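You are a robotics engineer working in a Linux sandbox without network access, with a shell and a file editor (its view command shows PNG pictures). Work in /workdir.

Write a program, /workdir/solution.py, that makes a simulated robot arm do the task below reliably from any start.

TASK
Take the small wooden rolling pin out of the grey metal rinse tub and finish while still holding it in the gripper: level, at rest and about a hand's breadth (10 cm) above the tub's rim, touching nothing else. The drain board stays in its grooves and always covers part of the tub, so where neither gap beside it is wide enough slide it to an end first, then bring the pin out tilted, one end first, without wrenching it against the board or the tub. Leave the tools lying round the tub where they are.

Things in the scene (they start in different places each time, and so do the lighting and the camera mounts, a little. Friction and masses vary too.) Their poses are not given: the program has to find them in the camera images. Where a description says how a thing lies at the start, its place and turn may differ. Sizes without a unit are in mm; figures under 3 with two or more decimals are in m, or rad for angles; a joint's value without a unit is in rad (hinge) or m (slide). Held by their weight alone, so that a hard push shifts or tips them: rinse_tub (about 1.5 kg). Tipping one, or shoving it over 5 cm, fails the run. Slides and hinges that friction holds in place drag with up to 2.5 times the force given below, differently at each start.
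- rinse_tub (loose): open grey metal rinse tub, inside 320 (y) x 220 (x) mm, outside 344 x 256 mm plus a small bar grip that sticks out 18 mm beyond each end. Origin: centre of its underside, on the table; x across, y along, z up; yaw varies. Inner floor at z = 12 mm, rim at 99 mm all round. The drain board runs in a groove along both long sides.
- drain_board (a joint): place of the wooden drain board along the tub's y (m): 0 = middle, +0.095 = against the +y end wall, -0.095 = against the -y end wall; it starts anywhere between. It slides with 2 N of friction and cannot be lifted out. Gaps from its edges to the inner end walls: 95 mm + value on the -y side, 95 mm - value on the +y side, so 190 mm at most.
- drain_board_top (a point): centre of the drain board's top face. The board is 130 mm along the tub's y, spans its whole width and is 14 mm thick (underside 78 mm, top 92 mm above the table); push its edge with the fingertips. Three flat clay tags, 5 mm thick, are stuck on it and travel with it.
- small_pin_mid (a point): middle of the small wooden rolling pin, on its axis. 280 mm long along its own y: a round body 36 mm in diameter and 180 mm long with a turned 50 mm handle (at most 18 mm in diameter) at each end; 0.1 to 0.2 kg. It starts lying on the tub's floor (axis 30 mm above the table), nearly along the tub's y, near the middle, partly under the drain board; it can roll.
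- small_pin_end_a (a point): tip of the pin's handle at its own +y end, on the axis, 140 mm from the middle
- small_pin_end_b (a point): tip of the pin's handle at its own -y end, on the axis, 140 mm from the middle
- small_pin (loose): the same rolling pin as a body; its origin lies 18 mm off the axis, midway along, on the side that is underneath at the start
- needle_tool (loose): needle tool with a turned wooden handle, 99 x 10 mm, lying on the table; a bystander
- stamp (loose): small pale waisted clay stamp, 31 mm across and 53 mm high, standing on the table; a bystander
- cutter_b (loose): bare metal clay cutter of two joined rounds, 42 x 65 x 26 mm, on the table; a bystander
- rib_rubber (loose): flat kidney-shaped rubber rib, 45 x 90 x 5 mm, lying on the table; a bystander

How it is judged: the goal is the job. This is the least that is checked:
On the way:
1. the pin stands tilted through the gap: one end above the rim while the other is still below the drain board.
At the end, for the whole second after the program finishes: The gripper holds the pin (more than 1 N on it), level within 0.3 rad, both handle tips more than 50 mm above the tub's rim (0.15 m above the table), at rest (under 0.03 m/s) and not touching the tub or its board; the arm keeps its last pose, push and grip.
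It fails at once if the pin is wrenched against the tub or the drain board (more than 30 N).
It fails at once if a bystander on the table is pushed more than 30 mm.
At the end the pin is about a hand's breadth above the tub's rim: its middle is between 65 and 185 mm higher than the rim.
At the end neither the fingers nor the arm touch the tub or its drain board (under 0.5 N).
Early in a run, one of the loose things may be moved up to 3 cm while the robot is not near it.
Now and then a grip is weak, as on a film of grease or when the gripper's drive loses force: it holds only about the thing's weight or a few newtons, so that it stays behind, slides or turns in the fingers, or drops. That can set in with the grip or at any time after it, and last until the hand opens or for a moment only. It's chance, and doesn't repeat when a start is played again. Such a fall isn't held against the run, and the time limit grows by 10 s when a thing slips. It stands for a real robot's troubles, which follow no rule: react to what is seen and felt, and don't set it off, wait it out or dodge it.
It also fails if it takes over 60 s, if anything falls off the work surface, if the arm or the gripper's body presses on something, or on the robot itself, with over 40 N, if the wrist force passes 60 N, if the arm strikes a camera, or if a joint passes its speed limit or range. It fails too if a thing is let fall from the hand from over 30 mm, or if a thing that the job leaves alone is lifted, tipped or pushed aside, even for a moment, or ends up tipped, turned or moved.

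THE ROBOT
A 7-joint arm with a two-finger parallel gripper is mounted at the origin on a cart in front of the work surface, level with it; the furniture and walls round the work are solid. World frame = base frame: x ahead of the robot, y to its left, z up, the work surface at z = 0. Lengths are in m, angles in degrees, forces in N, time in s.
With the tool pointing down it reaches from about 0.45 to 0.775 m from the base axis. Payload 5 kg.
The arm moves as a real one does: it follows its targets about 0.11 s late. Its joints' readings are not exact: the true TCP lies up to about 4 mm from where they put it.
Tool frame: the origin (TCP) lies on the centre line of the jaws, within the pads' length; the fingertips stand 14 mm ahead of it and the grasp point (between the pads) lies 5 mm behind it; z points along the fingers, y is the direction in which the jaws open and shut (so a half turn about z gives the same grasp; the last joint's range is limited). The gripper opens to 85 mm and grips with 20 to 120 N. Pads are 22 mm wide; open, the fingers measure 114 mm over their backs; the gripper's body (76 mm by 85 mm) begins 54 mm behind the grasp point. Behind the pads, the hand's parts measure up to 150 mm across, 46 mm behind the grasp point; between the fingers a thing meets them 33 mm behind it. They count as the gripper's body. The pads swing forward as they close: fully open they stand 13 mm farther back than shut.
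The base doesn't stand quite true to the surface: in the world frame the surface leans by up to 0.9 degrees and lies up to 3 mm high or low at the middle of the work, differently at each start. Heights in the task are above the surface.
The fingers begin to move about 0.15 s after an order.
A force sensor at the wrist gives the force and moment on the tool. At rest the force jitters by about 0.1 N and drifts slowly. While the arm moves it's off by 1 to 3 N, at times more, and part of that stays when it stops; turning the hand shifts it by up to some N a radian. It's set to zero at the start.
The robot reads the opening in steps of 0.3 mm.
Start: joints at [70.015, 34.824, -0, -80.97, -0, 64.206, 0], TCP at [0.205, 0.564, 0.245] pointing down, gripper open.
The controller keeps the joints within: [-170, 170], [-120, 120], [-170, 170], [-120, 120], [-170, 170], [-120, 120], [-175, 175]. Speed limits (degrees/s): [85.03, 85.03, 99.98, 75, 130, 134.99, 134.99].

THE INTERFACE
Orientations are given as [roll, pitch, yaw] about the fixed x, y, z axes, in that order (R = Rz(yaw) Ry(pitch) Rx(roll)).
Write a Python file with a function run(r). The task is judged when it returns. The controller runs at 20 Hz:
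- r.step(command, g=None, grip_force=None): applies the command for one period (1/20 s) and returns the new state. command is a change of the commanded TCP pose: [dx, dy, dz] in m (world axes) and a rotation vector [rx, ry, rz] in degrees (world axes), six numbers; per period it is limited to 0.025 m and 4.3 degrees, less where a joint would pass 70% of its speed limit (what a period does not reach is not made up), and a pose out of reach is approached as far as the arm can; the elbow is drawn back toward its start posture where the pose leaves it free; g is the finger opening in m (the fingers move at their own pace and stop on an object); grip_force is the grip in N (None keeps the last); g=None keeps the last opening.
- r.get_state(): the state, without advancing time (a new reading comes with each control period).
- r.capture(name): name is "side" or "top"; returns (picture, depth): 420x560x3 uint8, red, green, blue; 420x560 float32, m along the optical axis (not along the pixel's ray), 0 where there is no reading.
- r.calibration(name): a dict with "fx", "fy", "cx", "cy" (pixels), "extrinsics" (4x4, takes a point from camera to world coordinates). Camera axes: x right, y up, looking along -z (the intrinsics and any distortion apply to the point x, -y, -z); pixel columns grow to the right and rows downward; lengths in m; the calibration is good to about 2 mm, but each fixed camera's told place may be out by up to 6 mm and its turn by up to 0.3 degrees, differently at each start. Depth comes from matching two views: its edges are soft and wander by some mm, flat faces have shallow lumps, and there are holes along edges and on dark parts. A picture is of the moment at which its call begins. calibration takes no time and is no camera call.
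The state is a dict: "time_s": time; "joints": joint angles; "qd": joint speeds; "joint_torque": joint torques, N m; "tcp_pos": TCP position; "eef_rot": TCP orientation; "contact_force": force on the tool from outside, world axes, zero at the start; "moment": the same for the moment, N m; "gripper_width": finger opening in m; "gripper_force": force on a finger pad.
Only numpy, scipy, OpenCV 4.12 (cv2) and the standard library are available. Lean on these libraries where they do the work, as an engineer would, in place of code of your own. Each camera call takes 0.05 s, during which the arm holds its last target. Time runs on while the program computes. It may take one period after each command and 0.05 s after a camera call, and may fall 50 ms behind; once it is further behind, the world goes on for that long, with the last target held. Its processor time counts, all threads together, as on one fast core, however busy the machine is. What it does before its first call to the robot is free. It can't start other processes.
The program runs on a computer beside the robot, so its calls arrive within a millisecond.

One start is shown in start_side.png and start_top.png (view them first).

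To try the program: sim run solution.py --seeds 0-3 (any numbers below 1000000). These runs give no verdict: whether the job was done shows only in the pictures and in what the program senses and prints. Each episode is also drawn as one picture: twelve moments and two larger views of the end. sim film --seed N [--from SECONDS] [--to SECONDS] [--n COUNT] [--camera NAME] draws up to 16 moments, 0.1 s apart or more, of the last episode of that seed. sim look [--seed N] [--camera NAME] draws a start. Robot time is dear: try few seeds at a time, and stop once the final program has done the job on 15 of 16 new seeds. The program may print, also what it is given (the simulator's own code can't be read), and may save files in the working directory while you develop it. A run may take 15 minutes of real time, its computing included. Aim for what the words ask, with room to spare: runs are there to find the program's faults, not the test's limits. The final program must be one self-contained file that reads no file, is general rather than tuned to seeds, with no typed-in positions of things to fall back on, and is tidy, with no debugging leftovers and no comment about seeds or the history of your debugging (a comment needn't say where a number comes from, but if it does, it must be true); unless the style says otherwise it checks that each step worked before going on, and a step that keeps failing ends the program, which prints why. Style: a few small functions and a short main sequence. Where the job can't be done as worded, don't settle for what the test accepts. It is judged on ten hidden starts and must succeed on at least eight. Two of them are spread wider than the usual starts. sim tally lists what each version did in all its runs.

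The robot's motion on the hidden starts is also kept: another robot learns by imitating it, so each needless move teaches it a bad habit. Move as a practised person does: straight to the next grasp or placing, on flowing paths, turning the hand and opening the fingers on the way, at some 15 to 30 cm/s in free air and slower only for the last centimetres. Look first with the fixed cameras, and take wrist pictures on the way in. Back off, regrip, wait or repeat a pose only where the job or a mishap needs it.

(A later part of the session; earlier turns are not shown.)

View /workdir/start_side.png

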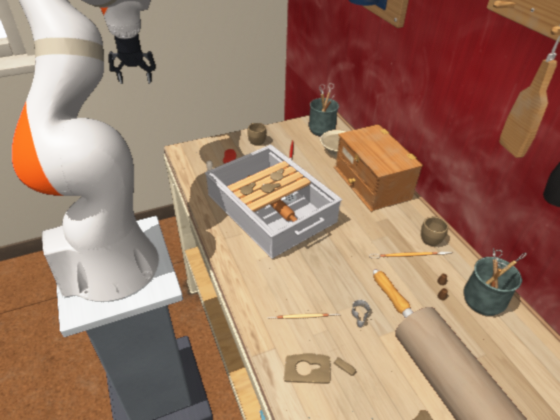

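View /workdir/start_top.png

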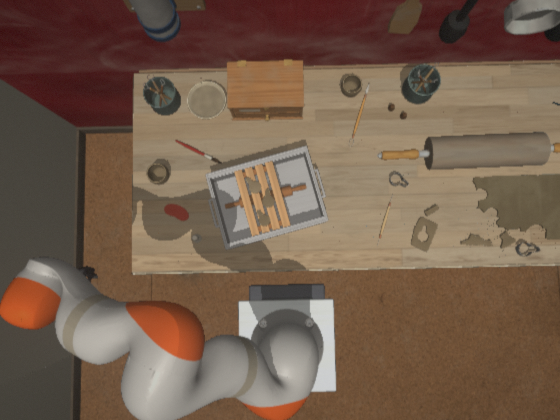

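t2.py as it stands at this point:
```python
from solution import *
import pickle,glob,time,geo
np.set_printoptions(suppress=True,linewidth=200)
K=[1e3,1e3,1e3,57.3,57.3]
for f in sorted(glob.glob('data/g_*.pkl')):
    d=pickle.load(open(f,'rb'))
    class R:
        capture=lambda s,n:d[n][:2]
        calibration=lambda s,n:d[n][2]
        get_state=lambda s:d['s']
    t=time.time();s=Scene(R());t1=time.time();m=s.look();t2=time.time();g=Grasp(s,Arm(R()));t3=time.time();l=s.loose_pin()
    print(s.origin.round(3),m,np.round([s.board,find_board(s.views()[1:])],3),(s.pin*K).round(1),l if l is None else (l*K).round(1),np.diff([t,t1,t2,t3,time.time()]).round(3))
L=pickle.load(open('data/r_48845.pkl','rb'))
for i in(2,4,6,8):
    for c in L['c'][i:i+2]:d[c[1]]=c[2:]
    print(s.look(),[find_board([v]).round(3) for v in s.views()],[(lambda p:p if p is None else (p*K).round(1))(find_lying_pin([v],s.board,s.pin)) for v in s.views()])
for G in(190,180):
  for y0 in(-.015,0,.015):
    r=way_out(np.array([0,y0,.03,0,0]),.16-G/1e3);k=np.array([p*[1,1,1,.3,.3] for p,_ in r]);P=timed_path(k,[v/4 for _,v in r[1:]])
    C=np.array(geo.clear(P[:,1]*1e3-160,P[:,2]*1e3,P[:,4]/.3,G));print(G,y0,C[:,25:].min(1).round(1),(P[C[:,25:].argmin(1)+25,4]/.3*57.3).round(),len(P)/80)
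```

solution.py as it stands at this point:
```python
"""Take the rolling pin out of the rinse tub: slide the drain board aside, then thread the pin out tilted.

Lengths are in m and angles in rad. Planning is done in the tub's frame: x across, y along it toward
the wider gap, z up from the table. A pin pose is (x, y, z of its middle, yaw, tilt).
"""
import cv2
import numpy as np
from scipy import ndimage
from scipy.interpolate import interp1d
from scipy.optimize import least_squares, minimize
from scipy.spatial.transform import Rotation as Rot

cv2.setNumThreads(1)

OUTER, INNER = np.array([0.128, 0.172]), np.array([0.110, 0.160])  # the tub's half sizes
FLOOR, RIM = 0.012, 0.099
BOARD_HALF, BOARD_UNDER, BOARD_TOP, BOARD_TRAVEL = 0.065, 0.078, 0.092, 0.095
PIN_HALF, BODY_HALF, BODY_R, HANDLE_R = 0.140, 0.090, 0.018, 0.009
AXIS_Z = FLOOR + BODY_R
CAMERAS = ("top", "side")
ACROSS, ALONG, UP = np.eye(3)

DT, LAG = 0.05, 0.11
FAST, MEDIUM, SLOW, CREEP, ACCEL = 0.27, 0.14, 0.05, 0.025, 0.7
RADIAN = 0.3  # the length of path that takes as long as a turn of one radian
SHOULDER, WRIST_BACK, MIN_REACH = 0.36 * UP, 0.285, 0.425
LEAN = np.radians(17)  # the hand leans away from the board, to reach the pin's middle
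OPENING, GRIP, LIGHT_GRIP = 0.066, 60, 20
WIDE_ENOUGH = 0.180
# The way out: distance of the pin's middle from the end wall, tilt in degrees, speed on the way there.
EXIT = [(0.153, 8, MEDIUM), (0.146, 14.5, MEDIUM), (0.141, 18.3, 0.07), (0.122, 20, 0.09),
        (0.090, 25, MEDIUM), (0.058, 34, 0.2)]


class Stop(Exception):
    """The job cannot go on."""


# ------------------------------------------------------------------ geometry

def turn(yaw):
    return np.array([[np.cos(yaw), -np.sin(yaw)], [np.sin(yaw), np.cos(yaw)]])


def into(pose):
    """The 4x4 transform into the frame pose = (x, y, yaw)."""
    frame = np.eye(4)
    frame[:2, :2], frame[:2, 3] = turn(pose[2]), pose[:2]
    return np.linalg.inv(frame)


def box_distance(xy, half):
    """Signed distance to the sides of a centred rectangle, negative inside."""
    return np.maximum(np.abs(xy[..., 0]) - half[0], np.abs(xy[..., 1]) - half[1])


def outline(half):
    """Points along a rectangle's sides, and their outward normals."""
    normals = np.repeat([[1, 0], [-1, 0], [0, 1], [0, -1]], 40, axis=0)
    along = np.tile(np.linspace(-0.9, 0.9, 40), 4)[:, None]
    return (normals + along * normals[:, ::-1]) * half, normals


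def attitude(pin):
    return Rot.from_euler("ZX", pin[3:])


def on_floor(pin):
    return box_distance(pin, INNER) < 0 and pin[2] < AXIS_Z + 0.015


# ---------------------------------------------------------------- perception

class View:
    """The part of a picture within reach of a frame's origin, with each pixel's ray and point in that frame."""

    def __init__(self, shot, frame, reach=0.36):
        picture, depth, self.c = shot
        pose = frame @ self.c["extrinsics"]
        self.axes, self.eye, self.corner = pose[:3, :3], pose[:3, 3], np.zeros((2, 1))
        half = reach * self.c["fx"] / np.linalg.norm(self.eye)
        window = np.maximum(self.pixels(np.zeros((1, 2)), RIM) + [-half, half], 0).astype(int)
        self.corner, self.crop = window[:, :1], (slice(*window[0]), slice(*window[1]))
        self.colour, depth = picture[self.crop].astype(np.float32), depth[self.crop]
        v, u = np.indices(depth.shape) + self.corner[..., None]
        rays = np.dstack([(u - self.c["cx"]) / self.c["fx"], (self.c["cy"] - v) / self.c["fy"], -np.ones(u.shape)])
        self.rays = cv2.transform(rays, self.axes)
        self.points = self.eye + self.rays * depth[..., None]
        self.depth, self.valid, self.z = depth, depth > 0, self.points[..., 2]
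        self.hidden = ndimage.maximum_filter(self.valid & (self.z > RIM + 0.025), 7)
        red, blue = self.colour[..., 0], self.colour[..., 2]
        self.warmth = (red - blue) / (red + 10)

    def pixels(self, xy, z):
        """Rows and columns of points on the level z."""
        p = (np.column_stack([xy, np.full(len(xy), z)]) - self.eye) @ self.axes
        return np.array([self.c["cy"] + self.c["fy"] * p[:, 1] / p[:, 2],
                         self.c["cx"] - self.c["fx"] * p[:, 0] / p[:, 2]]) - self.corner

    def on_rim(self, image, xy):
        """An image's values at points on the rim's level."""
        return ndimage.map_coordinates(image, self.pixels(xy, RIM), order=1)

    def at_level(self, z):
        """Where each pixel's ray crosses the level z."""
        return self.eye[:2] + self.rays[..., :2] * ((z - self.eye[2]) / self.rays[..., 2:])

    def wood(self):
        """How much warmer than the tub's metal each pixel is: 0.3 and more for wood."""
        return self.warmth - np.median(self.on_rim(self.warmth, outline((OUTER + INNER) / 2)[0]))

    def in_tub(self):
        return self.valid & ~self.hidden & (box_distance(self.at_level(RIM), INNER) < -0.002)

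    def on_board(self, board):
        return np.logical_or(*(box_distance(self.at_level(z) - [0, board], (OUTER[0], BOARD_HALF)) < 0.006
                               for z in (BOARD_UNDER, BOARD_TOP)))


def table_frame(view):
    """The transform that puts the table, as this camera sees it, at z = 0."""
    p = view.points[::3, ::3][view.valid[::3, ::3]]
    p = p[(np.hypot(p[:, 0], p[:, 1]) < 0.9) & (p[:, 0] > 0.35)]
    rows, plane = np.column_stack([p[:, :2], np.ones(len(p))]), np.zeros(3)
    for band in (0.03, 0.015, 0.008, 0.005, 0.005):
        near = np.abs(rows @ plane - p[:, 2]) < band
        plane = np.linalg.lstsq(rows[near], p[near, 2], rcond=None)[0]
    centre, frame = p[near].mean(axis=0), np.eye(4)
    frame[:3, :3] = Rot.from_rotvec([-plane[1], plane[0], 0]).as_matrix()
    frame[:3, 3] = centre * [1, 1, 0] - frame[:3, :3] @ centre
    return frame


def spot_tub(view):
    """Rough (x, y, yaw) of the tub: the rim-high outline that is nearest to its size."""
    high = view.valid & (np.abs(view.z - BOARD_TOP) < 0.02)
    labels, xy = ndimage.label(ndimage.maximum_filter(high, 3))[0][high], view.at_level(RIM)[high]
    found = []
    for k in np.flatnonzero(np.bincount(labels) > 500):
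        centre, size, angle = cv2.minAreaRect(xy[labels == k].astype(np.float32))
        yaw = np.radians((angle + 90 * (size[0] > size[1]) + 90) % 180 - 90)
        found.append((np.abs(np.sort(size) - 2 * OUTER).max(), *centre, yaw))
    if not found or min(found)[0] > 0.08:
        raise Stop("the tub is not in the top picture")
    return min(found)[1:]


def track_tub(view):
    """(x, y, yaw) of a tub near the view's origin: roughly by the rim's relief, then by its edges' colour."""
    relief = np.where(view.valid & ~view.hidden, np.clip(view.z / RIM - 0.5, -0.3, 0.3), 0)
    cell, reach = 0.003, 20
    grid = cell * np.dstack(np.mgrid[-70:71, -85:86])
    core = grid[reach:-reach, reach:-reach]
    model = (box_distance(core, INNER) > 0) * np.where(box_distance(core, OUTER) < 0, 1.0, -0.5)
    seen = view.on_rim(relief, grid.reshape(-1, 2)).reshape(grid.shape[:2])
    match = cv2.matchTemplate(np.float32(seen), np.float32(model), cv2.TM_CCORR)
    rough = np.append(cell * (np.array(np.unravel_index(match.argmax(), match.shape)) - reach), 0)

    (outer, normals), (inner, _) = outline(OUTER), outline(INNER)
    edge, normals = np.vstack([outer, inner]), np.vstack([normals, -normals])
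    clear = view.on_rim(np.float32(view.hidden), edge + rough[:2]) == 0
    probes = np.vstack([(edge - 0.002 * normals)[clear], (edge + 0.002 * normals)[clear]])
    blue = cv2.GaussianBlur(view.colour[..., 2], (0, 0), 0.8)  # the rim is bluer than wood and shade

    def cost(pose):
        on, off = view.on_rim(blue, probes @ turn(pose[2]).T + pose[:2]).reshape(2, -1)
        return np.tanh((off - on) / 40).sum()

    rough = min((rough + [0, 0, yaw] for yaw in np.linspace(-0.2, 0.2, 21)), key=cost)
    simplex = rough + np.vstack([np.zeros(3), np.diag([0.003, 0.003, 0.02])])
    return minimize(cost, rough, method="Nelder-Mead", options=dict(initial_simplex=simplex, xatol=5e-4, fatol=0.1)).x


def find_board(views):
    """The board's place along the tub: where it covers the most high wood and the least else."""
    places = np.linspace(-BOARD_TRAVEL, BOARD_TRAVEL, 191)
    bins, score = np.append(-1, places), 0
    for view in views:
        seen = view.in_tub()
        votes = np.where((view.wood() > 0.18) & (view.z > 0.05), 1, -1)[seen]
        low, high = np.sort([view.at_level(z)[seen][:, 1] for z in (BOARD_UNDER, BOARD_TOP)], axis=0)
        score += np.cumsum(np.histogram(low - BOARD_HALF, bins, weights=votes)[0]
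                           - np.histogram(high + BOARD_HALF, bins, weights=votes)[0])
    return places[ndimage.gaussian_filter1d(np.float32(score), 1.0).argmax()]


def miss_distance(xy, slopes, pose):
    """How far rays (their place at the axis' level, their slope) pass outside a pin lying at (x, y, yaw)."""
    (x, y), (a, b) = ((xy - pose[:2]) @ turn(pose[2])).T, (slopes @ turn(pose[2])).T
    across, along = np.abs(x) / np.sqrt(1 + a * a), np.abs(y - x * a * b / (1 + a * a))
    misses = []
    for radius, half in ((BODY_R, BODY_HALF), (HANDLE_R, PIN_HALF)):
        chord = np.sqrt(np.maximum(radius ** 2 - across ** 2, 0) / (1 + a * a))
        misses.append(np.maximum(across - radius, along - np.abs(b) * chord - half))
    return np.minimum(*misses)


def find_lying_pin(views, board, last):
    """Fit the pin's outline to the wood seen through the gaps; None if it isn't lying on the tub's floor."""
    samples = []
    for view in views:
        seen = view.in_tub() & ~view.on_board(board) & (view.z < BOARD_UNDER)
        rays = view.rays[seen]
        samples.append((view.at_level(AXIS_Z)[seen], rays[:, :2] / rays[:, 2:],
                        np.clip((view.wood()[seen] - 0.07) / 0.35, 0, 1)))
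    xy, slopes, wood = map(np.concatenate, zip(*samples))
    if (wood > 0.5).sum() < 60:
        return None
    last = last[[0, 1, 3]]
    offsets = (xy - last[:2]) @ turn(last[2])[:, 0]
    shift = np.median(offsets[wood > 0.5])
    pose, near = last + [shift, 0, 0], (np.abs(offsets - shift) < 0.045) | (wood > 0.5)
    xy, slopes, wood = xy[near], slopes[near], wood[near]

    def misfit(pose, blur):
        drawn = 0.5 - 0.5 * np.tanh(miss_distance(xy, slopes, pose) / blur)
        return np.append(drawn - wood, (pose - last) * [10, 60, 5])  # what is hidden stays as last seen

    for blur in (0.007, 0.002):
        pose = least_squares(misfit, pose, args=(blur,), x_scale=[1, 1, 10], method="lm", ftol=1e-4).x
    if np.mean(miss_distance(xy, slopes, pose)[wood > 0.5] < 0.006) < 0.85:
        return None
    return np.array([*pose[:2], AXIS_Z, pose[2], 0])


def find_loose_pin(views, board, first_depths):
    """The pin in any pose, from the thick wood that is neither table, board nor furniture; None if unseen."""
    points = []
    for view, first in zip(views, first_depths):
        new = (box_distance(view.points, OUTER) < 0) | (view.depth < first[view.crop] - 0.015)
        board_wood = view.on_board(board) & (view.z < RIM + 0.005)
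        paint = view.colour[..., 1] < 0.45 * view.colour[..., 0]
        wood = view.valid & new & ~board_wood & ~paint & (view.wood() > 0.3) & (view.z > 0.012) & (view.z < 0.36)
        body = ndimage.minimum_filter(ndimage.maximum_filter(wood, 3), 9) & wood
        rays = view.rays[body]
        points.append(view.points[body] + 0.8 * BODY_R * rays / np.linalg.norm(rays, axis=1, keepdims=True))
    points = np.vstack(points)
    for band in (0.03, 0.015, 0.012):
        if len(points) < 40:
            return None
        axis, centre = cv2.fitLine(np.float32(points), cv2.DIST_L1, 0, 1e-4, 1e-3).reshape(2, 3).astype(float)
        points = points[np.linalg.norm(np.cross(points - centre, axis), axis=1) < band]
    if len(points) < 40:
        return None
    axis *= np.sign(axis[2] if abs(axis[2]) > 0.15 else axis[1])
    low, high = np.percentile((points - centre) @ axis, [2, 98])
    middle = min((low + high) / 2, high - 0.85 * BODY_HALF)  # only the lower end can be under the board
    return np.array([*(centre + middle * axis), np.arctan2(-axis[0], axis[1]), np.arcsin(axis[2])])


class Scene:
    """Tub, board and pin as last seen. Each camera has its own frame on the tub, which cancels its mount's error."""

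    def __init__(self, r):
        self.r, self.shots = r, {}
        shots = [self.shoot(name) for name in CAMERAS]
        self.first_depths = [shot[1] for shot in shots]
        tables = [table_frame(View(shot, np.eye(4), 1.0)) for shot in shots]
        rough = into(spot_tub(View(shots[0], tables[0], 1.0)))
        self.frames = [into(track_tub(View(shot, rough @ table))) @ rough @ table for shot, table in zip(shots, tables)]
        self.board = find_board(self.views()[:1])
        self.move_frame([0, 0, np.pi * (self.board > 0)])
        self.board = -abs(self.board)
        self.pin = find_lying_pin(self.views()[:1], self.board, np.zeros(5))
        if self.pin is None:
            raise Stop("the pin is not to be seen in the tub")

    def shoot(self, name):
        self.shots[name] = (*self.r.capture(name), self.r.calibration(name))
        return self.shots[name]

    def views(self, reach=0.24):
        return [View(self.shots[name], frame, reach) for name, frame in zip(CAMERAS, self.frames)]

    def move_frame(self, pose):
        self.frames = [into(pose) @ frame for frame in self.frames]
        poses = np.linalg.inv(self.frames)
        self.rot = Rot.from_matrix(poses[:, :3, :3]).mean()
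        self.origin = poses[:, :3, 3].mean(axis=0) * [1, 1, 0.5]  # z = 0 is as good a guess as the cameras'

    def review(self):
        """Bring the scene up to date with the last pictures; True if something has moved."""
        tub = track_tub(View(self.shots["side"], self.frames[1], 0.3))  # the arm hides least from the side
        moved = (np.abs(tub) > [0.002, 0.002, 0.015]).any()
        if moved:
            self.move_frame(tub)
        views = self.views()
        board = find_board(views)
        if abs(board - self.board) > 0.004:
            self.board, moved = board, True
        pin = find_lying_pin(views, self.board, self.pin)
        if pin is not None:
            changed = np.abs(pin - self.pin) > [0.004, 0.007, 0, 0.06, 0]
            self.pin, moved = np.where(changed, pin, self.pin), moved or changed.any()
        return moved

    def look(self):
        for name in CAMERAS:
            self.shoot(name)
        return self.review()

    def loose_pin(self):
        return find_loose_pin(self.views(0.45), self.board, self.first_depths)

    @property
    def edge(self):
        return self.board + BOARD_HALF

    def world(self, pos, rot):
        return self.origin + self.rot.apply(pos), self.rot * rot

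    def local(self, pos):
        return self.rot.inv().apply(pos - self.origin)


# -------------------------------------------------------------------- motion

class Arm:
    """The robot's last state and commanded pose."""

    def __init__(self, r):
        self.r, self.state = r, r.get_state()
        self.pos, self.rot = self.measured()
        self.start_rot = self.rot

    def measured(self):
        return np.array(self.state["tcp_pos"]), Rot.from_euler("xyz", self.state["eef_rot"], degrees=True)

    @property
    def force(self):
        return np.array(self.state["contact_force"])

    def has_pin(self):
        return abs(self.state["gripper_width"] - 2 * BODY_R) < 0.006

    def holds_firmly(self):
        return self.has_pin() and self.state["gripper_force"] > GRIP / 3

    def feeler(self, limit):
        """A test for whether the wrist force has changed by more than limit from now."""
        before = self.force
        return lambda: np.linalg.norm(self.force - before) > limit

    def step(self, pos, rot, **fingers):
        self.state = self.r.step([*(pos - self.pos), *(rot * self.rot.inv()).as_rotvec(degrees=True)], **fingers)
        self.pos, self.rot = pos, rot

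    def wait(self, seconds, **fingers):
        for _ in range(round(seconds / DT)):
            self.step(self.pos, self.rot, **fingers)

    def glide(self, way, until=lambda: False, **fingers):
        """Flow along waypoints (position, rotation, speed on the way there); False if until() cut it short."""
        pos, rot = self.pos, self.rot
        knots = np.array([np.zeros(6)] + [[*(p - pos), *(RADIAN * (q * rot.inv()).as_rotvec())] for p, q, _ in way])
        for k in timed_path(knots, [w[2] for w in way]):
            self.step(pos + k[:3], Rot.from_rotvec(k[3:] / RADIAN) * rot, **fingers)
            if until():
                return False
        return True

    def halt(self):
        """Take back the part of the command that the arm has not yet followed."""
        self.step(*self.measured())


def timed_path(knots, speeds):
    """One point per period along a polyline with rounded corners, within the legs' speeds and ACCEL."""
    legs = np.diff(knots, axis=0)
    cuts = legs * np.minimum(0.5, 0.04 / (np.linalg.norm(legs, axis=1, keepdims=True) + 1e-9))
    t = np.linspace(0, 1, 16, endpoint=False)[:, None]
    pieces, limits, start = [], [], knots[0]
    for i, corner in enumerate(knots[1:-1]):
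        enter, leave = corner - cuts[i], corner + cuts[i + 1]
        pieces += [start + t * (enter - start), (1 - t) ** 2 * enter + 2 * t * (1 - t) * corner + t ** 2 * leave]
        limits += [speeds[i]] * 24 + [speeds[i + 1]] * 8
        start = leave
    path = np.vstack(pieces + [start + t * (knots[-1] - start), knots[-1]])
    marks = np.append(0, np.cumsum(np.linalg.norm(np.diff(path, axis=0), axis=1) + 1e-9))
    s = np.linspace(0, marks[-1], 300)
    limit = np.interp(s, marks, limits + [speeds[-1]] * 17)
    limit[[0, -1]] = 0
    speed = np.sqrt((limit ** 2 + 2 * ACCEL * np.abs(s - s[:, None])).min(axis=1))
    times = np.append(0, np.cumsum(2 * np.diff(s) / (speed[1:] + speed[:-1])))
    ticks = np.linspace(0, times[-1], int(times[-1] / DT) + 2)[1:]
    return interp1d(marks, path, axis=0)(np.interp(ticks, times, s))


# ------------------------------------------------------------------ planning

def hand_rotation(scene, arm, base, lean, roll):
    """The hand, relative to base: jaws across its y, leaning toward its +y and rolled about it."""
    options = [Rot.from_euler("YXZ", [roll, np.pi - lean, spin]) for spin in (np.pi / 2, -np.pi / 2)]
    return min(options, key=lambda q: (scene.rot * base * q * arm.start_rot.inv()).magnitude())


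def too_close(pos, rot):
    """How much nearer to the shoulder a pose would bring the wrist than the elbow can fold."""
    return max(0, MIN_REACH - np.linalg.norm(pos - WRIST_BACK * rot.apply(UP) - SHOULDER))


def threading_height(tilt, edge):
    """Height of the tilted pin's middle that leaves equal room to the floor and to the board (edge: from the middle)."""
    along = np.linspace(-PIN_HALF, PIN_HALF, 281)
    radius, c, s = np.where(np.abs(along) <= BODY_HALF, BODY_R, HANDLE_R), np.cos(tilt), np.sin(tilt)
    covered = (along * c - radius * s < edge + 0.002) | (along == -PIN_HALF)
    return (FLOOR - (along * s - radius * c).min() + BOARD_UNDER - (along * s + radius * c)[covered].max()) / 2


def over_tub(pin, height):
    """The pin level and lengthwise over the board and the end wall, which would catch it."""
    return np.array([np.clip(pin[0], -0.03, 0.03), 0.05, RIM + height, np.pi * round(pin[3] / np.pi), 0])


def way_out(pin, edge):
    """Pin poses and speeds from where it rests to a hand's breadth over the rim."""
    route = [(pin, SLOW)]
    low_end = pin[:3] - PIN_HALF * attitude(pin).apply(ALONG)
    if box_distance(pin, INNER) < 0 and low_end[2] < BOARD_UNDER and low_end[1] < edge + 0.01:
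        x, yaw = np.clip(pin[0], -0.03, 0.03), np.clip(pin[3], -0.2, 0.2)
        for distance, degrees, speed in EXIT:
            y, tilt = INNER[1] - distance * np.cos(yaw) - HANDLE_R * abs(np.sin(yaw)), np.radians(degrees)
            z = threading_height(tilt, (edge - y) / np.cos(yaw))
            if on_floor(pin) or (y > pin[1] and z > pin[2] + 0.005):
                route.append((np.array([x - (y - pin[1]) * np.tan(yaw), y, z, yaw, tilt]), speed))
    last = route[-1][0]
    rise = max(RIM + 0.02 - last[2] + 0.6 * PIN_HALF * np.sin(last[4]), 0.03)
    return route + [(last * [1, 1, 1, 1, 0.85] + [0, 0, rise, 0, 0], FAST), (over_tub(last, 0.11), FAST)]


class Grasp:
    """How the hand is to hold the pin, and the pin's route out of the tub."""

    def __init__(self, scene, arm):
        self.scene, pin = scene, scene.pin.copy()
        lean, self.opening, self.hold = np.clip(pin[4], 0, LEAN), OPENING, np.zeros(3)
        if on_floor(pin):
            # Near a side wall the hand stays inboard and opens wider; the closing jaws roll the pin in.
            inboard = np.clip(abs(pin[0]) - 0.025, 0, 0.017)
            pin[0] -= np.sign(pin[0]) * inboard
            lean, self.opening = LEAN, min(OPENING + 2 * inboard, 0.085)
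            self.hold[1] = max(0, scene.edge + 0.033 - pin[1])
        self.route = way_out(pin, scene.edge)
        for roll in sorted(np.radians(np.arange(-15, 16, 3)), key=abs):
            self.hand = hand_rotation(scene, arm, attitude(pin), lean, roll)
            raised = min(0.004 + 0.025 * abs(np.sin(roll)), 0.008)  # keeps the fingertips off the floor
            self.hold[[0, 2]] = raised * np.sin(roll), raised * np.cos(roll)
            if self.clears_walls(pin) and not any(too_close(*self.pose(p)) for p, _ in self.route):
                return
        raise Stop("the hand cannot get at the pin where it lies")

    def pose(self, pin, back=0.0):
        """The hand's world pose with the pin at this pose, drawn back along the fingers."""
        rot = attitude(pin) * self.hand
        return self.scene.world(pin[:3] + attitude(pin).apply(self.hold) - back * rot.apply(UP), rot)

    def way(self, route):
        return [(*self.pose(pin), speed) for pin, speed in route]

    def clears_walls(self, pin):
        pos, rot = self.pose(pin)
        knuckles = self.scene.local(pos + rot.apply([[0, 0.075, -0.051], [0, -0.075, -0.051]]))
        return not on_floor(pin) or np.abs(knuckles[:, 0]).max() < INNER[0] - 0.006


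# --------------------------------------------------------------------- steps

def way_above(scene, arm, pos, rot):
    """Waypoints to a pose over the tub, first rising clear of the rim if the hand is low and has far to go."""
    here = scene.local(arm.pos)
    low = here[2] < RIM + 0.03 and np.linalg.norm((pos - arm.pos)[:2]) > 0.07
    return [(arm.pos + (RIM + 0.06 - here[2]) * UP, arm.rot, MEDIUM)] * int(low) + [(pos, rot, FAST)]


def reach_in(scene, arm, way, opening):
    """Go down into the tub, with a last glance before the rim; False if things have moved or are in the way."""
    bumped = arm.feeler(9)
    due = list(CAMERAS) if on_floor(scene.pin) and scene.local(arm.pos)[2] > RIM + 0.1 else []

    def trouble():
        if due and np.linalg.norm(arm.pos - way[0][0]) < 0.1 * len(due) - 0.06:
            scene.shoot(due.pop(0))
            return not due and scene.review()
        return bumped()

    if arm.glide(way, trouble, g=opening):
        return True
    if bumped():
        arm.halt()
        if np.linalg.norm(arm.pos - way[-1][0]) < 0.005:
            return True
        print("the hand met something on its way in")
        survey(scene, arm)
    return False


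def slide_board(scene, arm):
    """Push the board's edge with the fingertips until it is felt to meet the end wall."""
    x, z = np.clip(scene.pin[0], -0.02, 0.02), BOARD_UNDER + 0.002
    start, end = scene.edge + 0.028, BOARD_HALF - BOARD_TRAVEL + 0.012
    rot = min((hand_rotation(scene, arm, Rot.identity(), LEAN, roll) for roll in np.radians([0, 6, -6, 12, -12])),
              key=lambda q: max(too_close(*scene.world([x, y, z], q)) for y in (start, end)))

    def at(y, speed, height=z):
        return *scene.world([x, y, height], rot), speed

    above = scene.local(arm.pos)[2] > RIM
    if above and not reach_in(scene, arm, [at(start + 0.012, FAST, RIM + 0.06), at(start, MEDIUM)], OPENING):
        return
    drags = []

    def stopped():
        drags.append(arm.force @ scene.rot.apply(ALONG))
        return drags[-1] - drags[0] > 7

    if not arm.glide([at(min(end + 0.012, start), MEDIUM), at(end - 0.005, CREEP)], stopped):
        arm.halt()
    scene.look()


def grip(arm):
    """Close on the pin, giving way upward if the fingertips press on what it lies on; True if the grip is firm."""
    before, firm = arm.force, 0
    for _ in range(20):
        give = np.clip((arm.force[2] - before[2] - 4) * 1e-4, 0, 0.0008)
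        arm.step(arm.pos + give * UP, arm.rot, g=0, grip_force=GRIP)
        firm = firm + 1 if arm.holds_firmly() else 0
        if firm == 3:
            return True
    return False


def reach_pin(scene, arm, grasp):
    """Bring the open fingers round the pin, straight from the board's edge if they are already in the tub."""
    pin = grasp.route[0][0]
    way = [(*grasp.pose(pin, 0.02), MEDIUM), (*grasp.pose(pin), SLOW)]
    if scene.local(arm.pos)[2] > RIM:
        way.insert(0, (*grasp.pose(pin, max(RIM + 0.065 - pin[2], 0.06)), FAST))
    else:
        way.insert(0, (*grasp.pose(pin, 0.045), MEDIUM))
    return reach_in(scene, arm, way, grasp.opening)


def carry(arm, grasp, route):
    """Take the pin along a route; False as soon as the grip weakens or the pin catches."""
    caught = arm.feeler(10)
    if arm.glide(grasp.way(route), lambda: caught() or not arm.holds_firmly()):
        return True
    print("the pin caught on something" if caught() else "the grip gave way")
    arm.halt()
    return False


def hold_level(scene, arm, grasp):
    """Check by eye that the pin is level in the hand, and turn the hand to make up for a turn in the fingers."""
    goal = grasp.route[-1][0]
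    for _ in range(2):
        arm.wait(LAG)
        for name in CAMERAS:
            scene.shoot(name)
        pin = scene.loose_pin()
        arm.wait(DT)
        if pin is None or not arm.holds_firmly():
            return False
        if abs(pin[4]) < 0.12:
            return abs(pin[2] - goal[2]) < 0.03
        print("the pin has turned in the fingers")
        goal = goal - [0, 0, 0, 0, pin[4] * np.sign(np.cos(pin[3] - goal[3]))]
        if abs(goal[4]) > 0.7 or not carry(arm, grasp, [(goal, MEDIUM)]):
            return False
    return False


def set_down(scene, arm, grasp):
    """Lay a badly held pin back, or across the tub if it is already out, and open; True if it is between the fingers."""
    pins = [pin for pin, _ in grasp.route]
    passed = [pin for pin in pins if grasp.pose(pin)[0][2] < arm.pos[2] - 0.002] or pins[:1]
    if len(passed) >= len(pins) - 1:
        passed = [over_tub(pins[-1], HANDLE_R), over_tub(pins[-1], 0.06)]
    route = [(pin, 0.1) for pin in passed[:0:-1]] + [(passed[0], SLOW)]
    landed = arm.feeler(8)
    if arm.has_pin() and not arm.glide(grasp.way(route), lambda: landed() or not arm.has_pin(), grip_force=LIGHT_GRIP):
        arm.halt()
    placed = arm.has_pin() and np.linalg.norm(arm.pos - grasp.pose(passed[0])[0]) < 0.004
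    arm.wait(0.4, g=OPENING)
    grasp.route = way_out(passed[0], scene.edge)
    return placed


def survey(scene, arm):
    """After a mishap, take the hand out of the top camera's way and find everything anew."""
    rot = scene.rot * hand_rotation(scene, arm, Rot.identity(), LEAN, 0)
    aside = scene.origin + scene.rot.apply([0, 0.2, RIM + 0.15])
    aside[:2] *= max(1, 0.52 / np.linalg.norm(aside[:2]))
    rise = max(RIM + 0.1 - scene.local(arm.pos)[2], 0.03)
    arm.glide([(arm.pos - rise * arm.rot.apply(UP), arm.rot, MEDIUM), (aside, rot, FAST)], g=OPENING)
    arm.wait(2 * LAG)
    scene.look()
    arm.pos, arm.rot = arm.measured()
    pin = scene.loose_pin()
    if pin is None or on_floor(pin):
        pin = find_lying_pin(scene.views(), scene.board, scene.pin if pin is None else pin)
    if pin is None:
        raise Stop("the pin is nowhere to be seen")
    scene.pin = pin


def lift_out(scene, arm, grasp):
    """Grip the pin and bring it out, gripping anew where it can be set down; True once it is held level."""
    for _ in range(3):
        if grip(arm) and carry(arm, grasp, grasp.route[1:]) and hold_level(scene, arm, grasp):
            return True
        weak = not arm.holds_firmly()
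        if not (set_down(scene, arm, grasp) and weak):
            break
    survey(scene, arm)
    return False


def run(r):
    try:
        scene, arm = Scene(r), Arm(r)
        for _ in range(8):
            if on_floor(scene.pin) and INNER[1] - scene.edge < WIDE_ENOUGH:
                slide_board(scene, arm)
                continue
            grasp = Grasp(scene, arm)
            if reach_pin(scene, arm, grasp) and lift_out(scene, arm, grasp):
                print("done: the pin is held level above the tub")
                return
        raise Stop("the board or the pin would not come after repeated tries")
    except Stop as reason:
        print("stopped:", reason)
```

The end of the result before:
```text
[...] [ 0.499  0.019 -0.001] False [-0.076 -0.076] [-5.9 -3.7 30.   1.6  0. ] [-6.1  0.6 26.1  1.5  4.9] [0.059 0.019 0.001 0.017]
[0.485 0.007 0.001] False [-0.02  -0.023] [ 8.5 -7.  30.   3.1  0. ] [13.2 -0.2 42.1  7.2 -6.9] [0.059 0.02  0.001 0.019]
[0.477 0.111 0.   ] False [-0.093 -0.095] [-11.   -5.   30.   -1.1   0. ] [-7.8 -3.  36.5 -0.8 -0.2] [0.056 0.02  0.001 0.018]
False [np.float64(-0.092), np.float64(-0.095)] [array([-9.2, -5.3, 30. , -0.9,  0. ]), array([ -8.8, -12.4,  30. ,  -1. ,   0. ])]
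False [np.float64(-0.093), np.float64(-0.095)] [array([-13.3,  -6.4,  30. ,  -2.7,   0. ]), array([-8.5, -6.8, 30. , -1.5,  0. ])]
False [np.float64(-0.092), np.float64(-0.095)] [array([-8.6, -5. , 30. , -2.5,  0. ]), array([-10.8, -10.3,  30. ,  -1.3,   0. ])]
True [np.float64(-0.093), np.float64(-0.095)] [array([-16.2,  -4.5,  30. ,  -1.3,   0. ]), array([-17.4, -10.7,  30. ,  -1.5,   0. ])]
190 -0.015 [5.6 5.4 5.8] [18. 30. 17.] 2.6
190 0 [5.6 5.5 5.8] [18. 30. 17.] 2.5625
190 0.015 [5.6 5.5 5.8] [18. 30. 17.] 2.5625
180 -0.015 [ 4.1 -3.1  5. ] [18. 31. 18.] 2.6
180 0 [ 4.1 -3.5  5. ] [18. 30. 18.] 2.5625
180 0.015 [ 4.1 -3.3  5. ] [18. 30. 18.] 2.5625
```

```bash
cd /workdir; sed -i 's/(0.090, 25, MEDIUM), (0.058, 34, 0.2)\]/(0.098, 23, MEDIUM), (0.042, 32, 0.2)]/' solution.py; python3 t2.py | tail -6; cat solution.py log.py > dev.py; sim run dev.py --seeds 0-3
```

```text
190 -0.015 [5.6 5.7 5.8] [18. 18. 17.] 2.575
190 0 [5.6 5.8 5.8] [18. 18. 17.] 2.5375
190 0.015 [5.6 5.8 5.8] [18. 18. 17.] 2.5375
180 -0.015 [4.1 4.1 5. ] [18. 18. 18.] 2.5625
180 0 [4.1 4.1 5. ] [18. 18. 18.] 2.5375
180 0.015 [4.1 4.1 5. ] [18. 18. 18.] 2.5375
seed 0: ran (10.62 s, 0.07 s of it while the program computed)
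  peaks (forces smoothed over 0.04 s; joint_speed as a share of its limit): {'wrist_N': 11.95, 'joint_speed': 0.48}
  printed:
    log 48845
       __init__ 0.17 None [476.4 110.4   0.4] -172.4 board -93 [-11.1  -5.   30.   -1.1   0. ]
       review 2.58 True [481.7  75.4   0.3] -172.0 board -93 [-11.1 -59.2  30.   -1.1   0. ]
     reach_pin 0.17-2.58 -> False dF 3.4 w 66.0
     reach_pin 2.58-4.38 -> True dF 5.1 w 66.0
     grip 4.38-4.88 -> True dF 14.7 w 34.2
     carry 4.88-7.97 -> True dF 7.5 w 34.2
       loose 8.18 [ -8.1  68.7 212.8  -0.1   1.3]
    done: the pin is held level above the tub
       loose 9.32 [ -8.3  65.4 208.9   1.1   2.1]
    END t 8.22 w 0.0342 gf 61.9 tcp [ 0.506 -0.038  0.212] qmax [ 70.  46.  13. 114.  21.  64. 120.]
seed 1: ran (12.07 s, 0.07 s of it while the program computed)
  peaks (forces smoothed over 0.04 s; joint_speed as a share of its limit): {'wrist_N': 10.52, 'joint_speed': 0.36}
  printed:
    log 54814
       __init__ 0.17 None [538.8  18.8  -1.8] -6.0 board -35 [-6.5  7.7 30.   0.3  0. ]
       review 2.57 False [538.8  18.8  -1.8] -6.0 board -35 [-6.5  7.7 30.   0.3  0. ]
       review 5.02 True [538.8  18.8  -1.8] -6.0 board -93 [-6.5  7.7 30.   0.3  0. ]
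     slide_board 0.17-5.02 -> None dF 5.8 w 66.0
     reach_pin 5.02-6.07 -> True dF 5.7 w 66.0
     grip 6.07-6.57 -> True dF 12.2 w 34.2
     carry 6.57-9.42 -> True dF 2.8 w 34.2
       loose 9.62 [-10.3  -6.3 213.5  -1.2   4.5]
    done: the pin is held level above the tub
       loose 10.77 [-10.4 -25.  213.3  -0.5   2.6]
    END t 9.67 w 0.0342 gf 59.8 tcp [0.54  0.069 0.211] qmax [70. 51. 11. 98. 14. 64. 83.]
seed 2: stopped at 3.89 s: the force at the wrist passed 60 N (3.89 s, 0.09 s of it while the program computed)
  peaks (forces smoothed over 0.04 s; joint_speed as a share of its limit): {'wrist_N': 71.22, 'joint_speed': 0.53}
  printed:
    log 58932
       __init__ 0.19 None [512.3  18.6   1.5] 153.2 board -18 [-13.2   6.5  30.   -1.9   0. ]
       review 2.99 True [493.2 -18.8   1.2] 153.2 board -62 [-13.2 -37.4  30.   -1.9   0. ]
     slide_board 0.19-2.99 -> None dF 2.3 w 66.0
seed 3: ran (12.28 s, 0.08 s of it while the program computed)
  peaks (forces smoothed over 0.04 s; joint_speed as a share of its limit): {'wrist_N': 11.75, 'joint_speed': 0.41}
  printed:
    log 99313
       __init__ 0.18 None [499.   19.   -1.3] -11.3 board -76 [-5.8 -3.7 30.   1.6  0. ]
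       review 2.58 False [499.   19.   -1.3] -11.3 board -76 [-5.8 -3.7 30.   1.6  0. ]
       review 4.53 True [498.5  14.6  -1.3] -11.3 board -93 [-5.8 -3.7 30.   1.6  0. ]
     slide_board 0.18-4.53 -> None dF 4.6 w 66.0
     reach_pin 4.53-5.53 -> True dF 6.7 w 66.0
     grip 5.53-6.03 -> True dF 14.5 w 33.9
     carry 6.03-8.88 -> True dF 3.0 w 34.2
       loose 9.08 [ -7.6  -2.9 210.2   0.9   7.6]
    the pin has turned in the fingers
     carry 9.13-9.63 -> True dF 1.2 w 34.2
       loose 9.83 [ -7.3 -16.5 217.8   2.2  -3.2]
    done: the pin is held level above the tub
       loose 10.98 [ -8.4 -15.5 217.6   0.1  -2.8]
    END t 9.88 w 0.0342 gf 55.8 tcp [0.498 0.074 0.21 ] qmax [ 70.  47.  13. 106.  19.  67.  79.]
seed 0 drawn, picture: /workdir/pics/film_14_0.png
seed 1 drawn, picture: /workdir/pics/film_14_1.png
seed 2 drawn, picture: /workdir/pics/film_14_2.png
seed 3 drawn, picture: /workdir/pics/film_14_3.png
4 run
```

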